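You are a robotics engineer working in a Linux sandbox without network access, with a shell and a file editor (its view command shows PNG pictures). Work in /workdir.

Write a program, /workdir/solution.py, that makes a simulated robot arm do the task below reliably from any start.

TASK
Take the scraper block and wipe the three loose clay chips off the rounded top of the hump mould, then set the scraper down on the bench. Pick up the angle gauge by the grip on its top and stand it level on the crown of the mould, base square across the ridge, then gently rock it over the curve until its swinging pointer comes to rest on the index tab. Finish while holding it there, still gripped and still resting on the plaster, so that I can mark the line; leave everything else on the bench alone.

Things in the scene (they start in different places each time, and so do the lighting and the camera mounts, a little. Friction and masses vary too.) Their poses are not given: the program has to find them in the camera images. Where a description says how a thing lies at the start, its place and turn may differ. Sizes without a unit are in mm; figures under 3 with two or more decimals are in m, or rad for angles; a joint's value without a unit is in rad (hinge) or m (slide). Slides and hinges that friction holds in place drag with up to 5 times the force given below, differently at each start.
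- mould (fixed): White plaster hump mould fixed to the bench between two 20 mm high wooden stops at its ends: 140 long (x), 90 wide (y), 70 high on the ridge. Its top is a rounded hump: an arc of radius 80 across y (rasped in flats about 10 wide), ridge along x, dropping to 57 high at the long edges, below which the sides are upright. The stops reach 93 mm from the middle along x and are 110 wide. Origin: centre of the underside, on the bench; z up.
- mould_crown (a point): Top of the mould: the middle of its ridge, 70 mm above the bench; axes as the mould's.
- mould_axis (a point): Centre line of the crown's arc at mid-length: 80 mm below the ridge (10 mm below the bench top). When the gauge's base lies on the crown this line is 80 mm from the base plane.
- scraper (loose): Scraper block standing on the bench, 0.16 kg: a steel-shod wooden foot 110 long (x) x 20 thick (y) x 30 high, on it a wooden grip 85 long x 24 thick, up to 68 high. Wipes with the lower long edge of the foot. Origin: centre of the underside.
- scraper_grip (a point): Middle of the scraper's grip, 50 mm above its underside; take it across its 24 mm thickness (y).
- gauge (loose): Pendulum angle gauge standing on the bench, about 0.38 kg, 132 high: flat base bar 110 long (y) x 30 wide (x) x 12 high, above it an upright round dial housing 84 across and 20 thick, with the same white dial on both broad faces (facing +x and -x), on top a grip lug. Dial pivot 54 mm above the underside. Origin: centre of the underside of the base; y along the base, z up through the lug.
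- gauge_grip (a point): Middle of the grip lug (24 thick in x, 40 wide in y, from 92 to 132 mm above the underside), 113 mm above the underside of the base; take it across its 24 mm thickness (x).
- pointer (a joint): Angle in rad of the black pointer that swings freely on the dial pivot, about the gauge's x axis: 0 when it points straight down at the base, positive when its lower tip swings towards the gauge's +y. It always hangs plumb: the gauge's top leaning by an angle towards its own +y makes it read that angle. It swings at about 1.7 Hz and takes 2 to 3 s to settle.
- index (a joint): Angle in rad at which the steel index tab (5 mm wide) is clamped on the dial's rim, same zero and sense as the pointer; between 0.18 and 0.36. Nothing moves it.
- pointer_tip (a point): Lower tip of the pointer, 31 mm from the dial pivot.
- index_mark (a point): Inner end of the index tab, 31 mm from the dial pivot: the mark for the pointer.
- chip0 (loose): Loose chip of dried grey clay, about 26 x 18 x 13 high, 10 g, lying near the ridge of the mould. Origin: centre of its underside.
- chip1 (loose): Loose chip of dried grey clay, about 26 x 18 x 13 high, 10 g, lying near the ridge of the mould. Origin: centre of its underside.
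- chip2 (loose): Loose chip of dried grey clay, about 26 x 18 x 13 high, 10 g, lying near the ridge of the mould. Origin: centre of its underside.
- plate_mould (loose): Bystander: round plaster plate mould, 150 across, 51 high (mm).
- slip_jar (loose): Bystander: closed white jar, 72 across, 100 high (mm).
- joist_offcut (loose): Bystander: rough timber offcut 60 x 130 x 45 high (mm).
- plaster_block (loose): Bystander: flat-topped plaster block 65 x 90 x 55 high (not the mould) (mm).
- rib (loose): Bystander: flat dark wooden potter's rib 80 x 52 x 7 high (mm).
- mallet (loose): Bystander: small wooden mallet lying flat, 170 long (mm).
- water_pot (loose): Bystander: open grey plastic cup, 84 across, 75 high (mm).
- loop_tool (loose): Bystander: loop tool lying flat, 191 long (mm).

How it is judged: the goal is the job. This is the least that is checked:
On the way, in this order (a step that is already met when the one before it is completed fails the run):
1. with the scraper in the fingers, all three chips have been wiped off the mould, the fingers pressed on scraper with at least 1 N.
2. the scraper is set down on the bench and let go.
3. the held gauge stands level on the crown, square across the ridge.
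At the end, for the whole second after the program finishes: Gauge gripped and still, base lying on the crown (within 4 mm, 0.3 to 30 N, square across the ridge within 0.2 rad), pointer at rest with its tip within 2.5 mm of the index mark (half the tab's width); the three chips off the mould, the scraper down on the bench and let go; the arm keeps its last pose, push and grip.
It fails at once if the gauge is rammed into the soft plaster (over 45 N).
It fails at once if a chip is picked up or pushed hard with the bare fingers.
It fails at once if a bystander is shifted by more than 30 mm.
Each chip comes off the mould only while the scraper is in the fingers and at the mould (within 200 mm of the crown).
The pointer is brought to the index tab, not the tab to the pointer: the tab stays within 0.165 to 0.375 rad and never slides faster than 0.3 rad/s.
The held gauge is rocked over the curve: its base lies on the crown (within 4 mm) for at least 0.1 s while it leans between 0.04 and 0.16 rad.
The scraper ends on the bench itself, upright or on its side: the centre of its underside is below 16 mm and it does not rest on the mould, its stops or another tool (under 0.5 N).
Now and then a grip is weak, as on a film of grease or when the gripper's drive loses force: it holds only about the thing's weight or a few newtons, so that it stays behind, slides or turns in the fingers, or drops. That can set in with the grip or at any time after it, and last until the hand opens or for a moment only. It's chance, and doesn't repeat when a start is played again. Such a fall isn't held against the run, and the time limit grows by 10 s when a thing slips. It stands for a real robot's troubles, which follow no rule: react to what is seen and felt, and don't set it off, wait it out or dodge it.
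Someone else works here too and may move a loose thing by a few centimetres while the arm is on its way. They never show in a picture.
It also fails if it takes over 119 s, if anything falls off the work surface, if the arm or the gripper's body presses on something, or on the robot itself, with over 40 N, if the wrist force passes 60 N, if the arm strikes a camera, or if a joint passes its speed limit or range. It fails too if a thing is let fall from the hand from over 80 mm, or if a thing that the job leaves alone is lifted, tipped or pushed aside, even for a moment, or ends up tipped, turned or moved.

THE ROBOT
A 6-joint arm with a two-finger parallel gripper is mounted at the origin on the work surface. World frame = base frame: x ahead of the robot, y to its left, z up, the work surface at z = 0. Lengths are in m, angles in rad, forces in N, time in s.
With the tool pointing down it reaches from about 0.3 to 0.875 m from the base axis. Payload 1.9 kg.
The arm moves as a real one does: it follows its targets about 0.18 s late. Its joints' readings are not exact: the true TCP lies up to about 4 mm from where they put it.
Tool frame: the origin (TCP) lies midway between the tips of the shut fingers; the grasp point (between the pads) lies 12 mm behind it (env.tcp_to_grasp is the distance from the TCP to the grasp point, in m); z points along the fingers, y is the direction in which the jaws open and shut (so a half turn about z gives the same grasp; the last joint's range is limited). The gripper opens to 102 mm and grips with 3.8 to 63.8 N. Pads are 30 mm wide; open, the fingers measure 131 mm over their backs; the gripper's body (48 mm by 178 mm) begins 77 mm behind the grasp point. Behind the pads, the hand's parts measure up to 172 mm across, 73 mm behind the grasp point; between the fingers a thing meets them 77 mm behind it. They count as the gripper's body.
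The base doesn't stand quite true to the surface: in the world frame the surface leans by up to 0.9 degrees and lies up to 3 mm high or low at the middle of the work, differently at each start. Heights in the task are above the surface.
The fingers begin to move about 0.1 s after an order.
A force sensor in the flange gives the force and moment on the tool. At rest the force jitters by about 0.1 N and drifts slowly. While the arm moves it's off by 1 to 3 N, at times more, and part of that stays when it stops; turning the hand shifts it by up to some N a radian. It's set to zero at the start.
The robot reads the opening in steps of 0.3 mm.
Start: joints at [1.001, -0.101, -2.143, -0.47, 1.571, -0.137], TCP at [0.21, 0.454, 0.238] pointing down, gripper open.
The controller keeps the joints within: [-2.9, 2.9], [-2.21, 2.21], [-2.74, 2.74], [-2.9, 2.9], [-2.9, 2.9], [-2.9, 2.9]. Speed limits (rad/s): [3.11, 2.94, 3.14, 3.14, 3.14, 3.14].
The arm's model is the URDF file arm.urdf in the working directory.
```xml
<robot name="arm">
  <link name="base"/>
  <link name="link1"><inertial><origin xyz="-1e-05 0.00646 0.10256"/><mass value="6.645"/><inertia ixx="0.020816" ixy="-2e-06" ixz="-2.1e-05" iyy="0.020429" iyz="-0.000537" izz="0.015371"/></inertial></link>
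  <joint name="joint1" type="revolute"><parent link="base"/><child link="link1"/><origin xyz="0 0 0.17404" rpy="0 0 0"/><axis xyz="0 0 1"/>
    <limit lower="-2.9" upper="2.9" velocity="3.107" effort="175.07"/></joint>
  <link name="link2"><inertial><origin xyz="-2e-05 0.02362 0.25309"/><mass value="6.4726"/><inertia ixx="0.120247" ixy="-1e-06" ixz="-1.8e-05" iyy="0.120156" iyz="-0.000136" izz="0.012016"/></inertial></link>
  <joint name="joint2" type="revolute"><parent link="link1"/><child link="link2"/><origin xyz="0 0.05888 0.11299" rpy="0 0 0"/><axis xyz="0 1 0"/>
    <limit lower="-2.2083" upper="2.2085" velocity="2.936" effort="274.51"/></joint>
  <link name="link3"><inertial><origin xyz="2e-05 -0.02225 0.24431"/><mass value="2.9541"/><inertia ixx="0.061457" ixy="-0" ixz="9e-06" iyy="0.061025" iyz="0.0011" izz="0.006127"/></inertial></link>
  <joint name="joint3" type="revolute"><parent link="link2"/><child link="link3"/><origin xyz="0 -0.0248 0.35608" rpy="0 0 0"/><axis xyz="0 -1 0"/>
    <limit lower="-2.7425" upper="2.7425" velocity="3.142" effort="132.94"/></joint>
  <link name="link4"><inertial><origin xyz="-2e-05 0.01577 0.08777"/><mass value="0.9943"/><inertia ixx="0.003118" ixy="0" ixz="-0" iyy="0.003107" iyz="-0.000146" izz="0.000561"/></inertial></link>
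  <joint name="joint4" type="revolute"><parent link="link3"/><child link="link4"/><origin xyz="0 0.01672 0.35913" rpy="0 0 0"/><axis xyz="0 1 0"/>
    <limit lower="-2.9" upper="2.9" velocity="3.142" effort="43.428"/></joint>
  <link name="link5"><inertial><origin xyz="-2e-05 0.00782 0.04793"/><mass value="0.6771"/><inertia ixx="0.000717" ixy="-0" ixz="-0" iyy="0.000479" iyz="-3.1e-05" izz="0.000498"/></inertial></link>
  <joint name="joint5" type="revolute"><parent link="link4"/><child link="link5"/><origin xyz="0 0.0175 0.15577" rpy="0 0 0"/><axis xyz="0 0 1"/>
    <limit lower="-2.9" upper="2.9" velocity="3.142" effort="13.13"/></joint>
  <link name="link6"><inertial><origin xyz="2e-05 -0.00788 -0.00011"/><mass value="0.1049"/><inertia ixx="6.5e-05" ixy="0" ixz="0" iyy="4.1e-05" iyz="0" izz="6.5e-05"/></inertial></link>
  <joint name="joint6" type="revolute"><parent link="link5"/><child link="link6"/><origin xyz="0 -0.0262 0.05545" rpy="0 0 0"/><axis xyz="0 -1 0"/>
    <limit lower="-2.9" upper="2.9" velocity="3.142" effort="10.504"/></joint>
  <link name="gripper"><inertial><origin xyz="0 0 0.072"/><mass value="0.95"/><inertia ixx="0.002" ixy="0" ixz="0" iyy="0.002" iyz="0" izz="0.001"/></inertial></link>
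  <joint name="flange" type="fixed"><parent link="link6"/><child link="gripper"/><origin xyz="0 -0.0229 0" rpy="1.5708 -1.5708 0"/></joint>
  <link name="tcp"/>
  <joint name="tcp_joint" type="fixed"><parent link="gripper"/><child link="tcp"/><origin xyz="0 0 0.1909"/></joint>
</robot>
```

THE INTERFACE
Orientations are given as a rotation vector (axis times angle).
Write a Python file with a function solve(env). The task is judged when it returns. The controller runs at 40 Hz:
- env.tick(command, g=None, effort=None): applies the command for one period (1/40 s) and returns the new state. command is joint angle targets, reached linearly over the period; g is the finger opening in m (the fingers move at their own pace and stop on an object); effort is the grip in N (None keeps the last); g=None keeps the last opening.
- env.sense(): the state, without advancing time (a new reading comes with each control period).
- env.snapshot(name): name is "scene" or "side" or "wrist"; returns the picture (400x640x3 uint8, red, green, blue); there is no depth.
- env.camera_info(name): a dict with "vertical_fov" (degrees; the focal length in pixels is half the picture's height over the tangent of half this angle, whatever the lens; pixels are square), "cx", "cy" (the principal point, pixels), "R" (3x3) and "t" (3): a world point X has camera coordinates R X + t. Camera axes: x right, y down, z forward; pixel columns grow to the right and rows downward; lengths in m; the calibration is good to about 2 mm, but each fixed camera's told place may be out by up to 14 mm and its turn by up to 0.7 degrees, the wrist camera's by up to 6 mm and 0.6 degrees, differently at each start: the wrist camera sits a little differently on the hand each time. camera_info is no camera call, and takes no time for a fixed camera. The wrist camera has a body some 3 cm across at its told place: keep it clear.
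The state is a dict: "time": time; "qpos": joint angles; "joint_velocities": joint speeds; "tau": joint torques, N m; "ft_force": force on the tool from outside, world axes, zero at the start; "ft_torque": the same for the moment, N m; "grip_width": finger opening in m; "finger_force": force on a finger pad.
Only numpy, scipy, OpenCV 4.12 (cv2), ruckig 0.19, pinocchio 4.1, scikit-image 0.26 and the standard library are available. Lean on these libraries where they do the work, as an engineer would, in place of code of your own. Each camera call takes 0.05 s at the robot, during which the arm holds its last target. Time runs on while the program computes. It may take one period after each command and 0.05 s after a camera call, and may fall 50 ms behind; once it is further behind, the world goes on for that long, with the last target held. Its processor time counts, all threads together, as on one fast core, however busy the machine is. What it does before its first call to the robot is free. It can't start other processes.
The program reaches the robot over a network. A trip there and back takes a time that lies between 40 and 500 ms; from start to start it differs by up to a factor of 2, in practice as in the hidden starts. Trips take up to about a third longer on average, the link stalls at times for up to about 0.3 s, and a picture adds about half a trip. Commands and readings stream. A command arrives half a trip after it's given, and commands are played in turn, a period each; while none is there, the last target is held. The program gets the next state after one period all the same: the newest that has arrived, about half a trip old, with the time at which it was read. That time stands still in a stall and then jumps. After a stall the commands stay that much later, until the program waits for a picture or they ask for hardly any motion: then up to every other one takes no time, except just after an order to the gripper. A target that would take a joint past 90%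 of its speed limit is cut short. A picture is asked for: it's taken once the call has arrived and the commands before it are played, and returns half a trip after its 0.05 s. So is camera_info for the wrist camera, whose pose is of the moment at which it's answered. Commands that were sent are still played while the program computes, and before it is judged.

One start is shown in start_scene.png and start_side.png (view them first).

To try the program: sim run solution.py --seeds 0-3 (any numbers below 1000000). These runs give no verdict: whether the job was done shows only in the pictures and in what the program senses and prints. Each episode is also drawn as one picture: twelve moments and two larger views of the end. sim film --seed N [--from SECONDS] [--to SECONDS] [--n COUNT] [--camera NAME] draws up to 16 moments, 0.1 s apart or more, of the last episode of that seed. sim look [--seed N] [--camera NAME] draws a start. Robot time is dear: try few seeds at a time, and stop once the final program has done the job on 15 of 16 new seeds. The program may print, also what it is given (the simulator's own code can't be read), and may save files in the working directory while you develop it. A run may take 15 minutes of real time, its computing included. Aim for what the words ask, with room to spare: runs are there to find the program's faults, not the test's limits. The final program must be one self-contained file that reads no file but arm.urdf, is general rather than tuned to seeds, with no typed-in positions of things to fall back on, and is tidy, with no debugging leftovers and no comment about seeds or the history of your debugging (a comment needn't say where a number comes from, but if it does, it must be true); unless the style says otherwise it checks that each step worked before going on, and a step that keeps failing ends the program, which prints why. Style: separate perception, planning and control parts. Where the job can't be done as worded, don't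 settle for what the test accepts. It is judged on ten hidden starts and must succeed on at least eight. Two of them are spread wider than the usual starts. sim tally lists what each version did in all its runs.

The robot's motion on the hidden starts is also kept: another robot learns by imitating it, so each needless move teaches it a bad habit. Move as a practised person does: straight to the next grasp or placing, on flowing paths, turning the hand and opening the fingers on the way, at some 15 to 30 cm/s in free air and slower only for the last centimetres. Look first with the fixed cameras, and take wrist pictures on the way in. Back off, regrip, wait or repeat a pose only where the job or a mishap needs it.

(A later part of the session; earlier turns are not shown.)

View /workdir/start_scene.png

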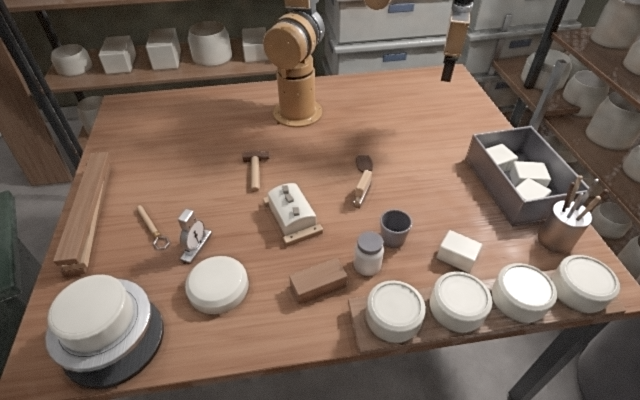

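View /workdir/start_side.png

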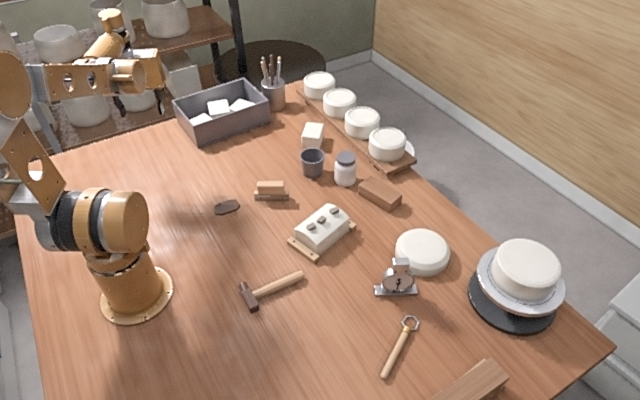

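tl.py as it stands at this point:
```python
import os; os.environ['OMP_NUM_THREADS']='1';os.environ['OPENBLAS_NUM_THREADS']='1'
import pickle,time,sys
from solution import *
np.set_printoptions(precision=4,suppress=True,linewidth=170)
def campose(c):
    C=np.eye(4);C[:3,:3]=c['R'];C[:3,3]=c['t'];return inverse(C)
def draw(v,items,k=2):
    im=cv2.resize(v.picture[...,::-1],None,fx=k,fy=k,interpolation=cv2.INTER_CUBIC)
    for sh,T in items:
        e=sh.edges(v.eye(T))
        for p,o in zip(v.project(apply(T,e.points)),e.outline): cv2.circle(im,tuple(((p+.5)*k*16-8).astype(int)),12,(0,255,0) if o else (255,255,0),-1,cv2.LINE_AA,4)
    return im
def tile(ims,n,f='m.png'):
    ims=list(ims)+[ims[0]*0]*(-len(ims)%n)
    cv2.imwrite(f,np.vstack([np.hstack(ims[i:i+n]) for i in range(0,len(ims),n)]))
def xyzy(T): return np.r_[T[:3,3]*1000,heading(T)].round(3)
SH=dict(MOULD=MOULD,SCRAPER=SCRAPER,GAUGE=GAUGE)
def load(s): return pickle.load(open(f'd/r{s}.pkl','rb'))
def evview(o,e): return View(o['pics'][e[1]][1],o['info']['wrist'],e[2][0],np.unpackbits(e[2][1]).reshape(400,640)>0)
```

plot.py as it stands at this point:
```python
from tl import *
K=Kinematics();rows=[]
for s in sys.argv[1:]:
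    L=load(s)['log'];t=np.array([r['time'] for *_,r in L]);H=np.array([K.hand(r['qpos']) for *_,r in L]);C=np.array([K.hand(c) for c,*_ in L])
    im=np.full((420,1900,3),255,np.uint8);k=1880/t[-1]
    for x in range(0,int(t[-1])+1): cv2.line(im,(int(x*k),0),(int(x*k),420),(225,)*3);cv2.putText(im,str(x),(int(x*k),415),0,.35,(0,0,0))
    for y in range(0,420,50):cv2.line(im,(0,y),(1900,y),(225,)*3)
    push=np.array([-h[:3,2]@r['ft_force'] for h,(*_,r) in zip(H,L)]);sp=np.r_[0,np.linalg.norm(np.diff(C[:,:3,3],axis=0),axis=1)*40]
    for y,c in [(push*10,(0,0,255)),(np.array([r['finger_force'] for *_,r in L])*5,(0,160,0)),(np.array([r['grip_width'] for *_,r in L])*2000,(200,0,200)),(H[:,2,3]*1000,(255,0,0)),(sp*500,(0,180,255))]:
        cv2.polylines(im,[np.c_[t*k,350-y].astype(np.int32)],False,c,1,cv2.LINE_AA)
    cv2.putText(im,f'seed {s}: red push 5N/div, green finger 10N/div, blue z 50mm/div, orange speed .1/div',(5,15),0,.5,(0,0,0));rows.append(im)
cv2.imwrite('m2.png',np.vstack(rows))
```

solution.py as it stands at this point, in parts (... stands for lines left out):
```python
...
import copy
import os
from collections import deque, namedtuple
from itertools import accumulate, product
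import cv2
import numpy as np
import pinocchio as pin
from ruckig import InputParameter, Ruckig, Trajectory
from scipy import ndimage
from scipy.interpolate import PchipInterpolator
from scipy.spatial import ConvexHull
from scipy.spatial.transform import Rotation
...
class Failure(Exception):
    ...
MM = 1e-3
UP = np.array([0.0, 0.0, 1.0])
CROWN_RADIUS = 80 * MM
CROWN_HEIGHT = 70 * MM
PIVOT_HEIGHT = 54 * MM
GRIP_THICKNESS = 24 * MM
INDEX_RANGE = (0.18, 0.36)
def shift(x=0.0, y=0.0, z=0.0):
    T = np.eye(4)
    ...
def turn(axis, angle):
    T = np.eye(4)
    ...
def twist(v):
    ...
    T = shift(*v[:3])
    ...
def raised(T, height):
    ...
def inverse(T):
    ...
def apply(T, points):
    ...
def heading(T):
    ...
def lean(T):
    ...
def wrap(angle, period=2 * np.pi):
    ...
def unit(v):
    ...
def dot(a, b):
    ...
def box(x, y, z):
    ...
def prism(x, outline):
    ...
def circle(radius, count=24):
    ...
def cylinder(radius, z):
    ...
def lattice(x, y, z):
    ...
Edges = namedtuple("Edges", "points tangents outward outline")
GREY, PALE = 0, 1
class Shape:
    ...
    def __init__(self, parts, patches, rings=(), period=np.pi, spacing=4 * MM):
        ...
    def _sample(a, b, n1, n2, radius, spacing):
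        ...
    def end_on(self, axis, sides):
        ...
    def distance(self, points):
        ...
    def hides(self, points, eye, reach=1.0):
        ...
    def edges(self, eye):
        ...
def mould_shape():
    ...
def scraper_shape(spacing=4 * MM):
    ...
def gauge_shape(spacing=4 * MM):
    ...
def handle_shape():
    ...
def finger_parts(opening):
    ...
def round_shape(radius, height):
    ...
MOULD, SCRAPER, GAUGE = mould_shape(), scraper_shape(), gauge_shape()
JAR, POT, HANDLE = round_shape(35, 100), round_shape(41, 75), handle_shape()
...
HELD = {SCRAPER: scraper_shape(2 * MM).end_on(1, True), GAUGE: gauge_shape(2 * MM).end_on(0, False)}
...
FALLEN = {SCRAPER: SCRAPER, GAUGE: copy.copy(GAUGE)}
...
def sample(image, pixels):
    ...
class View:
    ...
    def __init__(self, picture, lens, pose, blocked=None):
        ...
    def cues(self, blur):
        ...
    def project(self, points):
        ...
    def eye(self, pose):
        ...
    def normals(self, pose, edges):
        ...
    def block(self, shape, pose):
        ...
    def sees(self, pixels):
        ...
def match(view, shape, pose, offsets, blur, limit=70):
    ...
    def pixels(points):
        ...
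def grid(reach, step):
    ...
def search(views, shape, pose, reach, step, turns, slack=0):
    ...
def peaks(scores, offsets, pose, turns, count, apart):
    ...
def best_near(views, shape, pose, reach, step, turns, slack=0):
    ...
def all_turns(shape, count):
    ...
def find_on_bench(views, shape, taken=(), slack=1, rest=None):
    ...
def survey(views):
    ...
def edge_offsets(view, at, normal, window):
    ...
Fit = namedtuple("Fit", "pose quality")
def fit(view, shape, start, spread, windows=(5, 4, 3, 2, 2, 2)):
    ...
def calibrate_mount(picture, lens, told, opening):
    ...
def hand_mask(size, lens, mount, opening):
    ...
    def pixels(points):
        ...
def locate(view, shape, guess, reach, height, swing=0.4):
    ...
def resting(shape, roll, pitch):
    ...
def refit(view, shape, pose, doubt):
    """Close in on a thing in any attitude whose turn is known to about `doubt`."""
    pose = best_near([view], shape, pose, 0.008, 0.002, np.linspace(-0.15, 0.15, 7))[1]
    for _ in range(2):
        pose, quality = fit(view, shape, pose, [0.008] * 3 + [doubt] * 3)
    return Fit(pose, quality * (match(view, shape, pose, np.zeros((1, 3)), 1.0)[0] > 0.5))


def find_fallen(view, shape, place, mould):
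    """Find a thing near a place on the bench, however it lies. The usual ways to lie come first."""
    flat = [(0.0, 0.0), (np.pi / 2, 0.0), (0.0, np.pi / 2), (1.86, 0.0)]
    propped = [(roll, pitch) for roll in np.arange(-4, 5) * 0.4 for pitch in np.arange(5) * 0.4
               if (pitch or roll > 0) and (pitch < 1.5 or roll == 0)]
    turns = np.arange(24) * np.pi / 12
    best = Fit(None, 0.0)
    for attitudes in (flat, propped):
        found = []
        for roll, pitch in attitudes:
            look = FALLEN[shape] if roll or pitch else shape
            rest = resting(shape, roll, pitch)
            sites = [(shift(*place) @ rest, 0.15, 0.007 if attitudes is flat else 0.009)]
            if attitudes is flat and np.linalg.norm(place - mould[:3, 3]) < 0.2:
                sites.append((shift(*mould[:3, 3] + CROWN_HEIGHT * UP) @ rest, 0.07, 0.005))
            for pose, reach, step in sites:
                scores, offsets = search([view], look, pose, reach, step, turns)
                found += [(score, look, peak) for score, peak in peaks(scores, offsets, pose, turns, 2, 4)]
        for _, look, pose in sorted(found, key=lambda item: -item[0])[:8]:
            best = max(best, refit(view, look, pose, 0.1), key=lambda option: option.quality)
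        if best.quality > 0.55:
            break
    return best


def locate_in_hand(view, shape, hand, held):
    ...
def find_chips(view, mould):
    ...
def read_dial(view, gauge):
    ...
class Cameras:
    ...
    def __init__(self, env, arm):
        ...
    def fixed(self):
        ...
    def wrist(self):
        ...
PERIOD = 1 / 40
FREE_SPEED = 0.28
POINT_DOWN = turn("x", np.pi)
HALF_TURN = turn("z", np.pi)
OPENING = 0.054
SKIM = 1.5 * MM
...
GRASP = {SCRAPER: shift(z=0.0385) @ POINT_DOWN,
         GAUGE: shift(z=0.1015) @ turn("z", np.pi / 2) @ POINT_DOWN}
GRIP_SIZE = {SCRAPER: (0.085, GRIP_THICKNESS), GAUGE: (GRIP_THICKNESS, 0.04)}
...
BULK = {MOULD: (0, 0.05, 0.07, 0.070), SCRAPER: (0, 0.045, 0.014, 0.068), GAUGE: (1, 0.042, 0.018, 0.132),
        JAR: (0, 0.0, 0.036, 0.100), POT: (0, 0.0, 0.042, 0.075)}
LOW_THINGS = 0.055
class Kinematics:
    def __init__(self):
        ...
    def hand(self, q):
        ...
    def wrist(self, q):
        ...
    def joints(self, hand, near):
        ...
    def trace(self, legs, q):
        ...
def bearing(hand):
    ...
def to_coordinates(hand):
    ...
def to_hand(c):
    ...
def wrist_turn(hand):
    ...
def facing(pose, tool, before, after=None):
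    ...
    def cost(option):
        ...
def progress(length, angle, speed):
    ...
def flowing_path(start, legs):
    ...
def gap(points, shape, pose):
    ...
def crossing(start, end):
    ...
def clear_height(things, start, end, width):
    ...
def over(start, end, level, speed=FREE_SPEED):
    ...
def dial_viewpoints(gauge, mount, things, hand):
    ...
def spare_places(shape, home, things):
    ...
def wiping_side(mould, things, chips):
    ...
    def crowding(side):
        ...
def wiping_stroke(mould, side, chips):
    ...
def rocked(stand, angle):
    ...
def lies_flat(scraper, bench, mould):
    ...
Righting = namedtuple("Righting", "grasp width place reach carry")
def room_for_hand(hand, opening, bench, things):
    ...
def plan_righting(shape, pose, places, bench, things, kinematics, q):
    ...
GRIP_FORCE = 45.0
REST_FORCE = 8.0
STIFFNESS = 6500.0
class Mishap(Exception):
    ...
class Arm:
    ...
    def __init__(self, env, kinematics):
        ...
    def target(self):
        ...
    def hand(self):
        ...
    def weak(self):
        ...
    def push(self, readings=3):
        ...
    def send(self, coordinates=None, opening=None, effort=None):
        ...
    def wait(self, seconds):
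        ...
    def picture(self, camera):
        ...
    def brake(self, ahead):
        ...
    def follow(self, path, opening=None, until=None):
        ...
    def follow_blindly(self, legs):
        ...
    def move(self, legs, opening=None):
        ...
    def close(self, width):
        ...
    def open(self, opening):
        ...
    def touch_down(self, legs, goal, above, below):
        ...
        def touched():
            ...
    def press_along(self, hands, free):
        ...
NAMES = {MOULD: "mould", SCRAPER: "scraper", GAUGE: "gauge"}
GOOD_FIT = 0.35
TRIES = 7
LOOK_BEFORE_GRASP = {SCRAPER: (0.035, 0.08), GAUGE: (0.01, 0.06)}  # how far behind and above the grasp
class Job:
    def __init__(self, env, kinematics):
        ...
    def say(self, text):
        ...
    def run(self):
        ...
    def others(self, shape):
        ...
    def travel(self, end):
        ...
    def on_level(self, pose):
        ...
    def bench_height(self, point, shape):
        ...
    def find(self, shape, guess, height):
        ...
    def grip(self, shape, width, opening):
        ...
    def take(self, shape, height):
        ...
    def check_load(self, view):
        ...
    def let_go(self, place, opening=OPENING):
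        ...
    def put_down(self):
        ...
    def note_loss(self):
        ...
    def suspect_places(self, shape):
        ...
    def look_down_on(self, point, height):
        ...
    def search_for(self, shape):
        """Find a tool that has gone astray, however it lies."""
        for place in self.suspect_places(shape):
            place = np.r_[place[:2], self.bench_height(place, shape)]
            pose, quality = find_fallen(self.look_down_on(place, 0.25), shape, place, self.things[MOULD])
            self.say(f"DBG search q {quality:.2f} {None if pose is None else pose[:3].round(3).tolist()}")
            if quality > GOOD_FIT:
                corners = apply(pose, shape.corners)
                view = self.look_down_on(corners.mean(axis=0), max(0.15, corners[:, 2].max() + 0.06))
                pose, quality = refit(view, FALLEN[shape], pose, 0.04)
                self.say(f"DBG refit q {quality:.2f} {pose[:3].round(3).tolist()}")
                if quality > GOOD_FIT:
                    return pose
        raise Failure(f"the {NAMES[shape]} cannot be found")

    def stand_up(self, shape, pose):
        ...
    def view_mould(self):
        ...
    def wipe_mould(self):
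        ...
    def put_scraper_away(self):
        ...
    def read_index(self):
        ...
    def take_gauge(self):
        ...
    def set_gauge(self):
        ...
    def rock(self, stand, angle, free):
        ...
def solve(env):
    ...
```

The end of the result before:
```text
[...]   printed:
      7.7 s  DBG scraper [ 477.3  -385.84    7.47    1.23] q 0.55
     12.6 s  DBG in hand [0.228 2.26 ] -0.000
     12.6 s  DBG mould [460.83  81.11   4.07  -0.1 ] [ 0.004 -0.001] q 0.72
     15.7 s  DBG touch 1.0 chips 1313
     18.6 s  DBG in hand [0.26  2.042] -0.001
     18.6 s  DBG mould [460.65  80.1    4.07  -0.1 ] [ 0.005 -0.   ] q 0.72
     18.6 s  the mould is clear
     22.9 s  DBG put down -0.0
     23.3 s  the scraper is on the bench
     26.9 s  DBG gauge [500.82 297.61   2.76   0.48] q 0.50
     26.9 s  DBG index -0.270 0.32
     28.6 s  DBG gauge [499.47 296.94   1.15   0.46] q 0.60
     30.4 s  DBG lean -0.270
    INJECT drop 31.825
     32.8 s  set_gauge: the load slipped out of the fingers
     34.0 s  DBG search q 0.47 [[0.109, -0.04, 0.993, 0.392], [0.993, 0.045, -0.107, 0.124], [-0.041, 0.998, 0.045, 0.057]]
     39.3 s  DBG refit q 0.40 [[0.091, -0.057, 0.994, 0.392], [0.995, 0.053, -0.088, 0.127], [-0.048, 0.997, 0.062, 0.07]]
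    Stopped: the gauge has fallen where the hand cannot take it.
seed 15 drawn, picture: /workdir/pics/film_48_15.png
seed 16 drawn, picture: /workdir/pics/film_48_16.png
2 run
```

```bash
cd /workdir; cat > show2.py <<'E'
from tl import *
ims=[]
for s in sys.argv[1:]:
    o=load(s);seen={}
    for e in o['ev']:
        if e[0] in('find_fallen','refit'): seen[e[1]]=e
    for e in seen.values():
        im=draw(evview(o,e),[(SH[e[3][0]],e[5][0])],1)[:340];cv2.putText(im,f'{s} {e[0]} {e[5][1]:.2f}',(3,14),0,.5,(0,0,255));ims.append(im)
tile(ims,3)
E
python show2.py 13 14 15 16; sim film --seed 15 --from 29 --to 47 --n 16 --camera scene; python plot.py 15
```

View /workdir/m.png

View /workdir/m2.png

```text
picture: /workdir/pics/part_0_15.png
```

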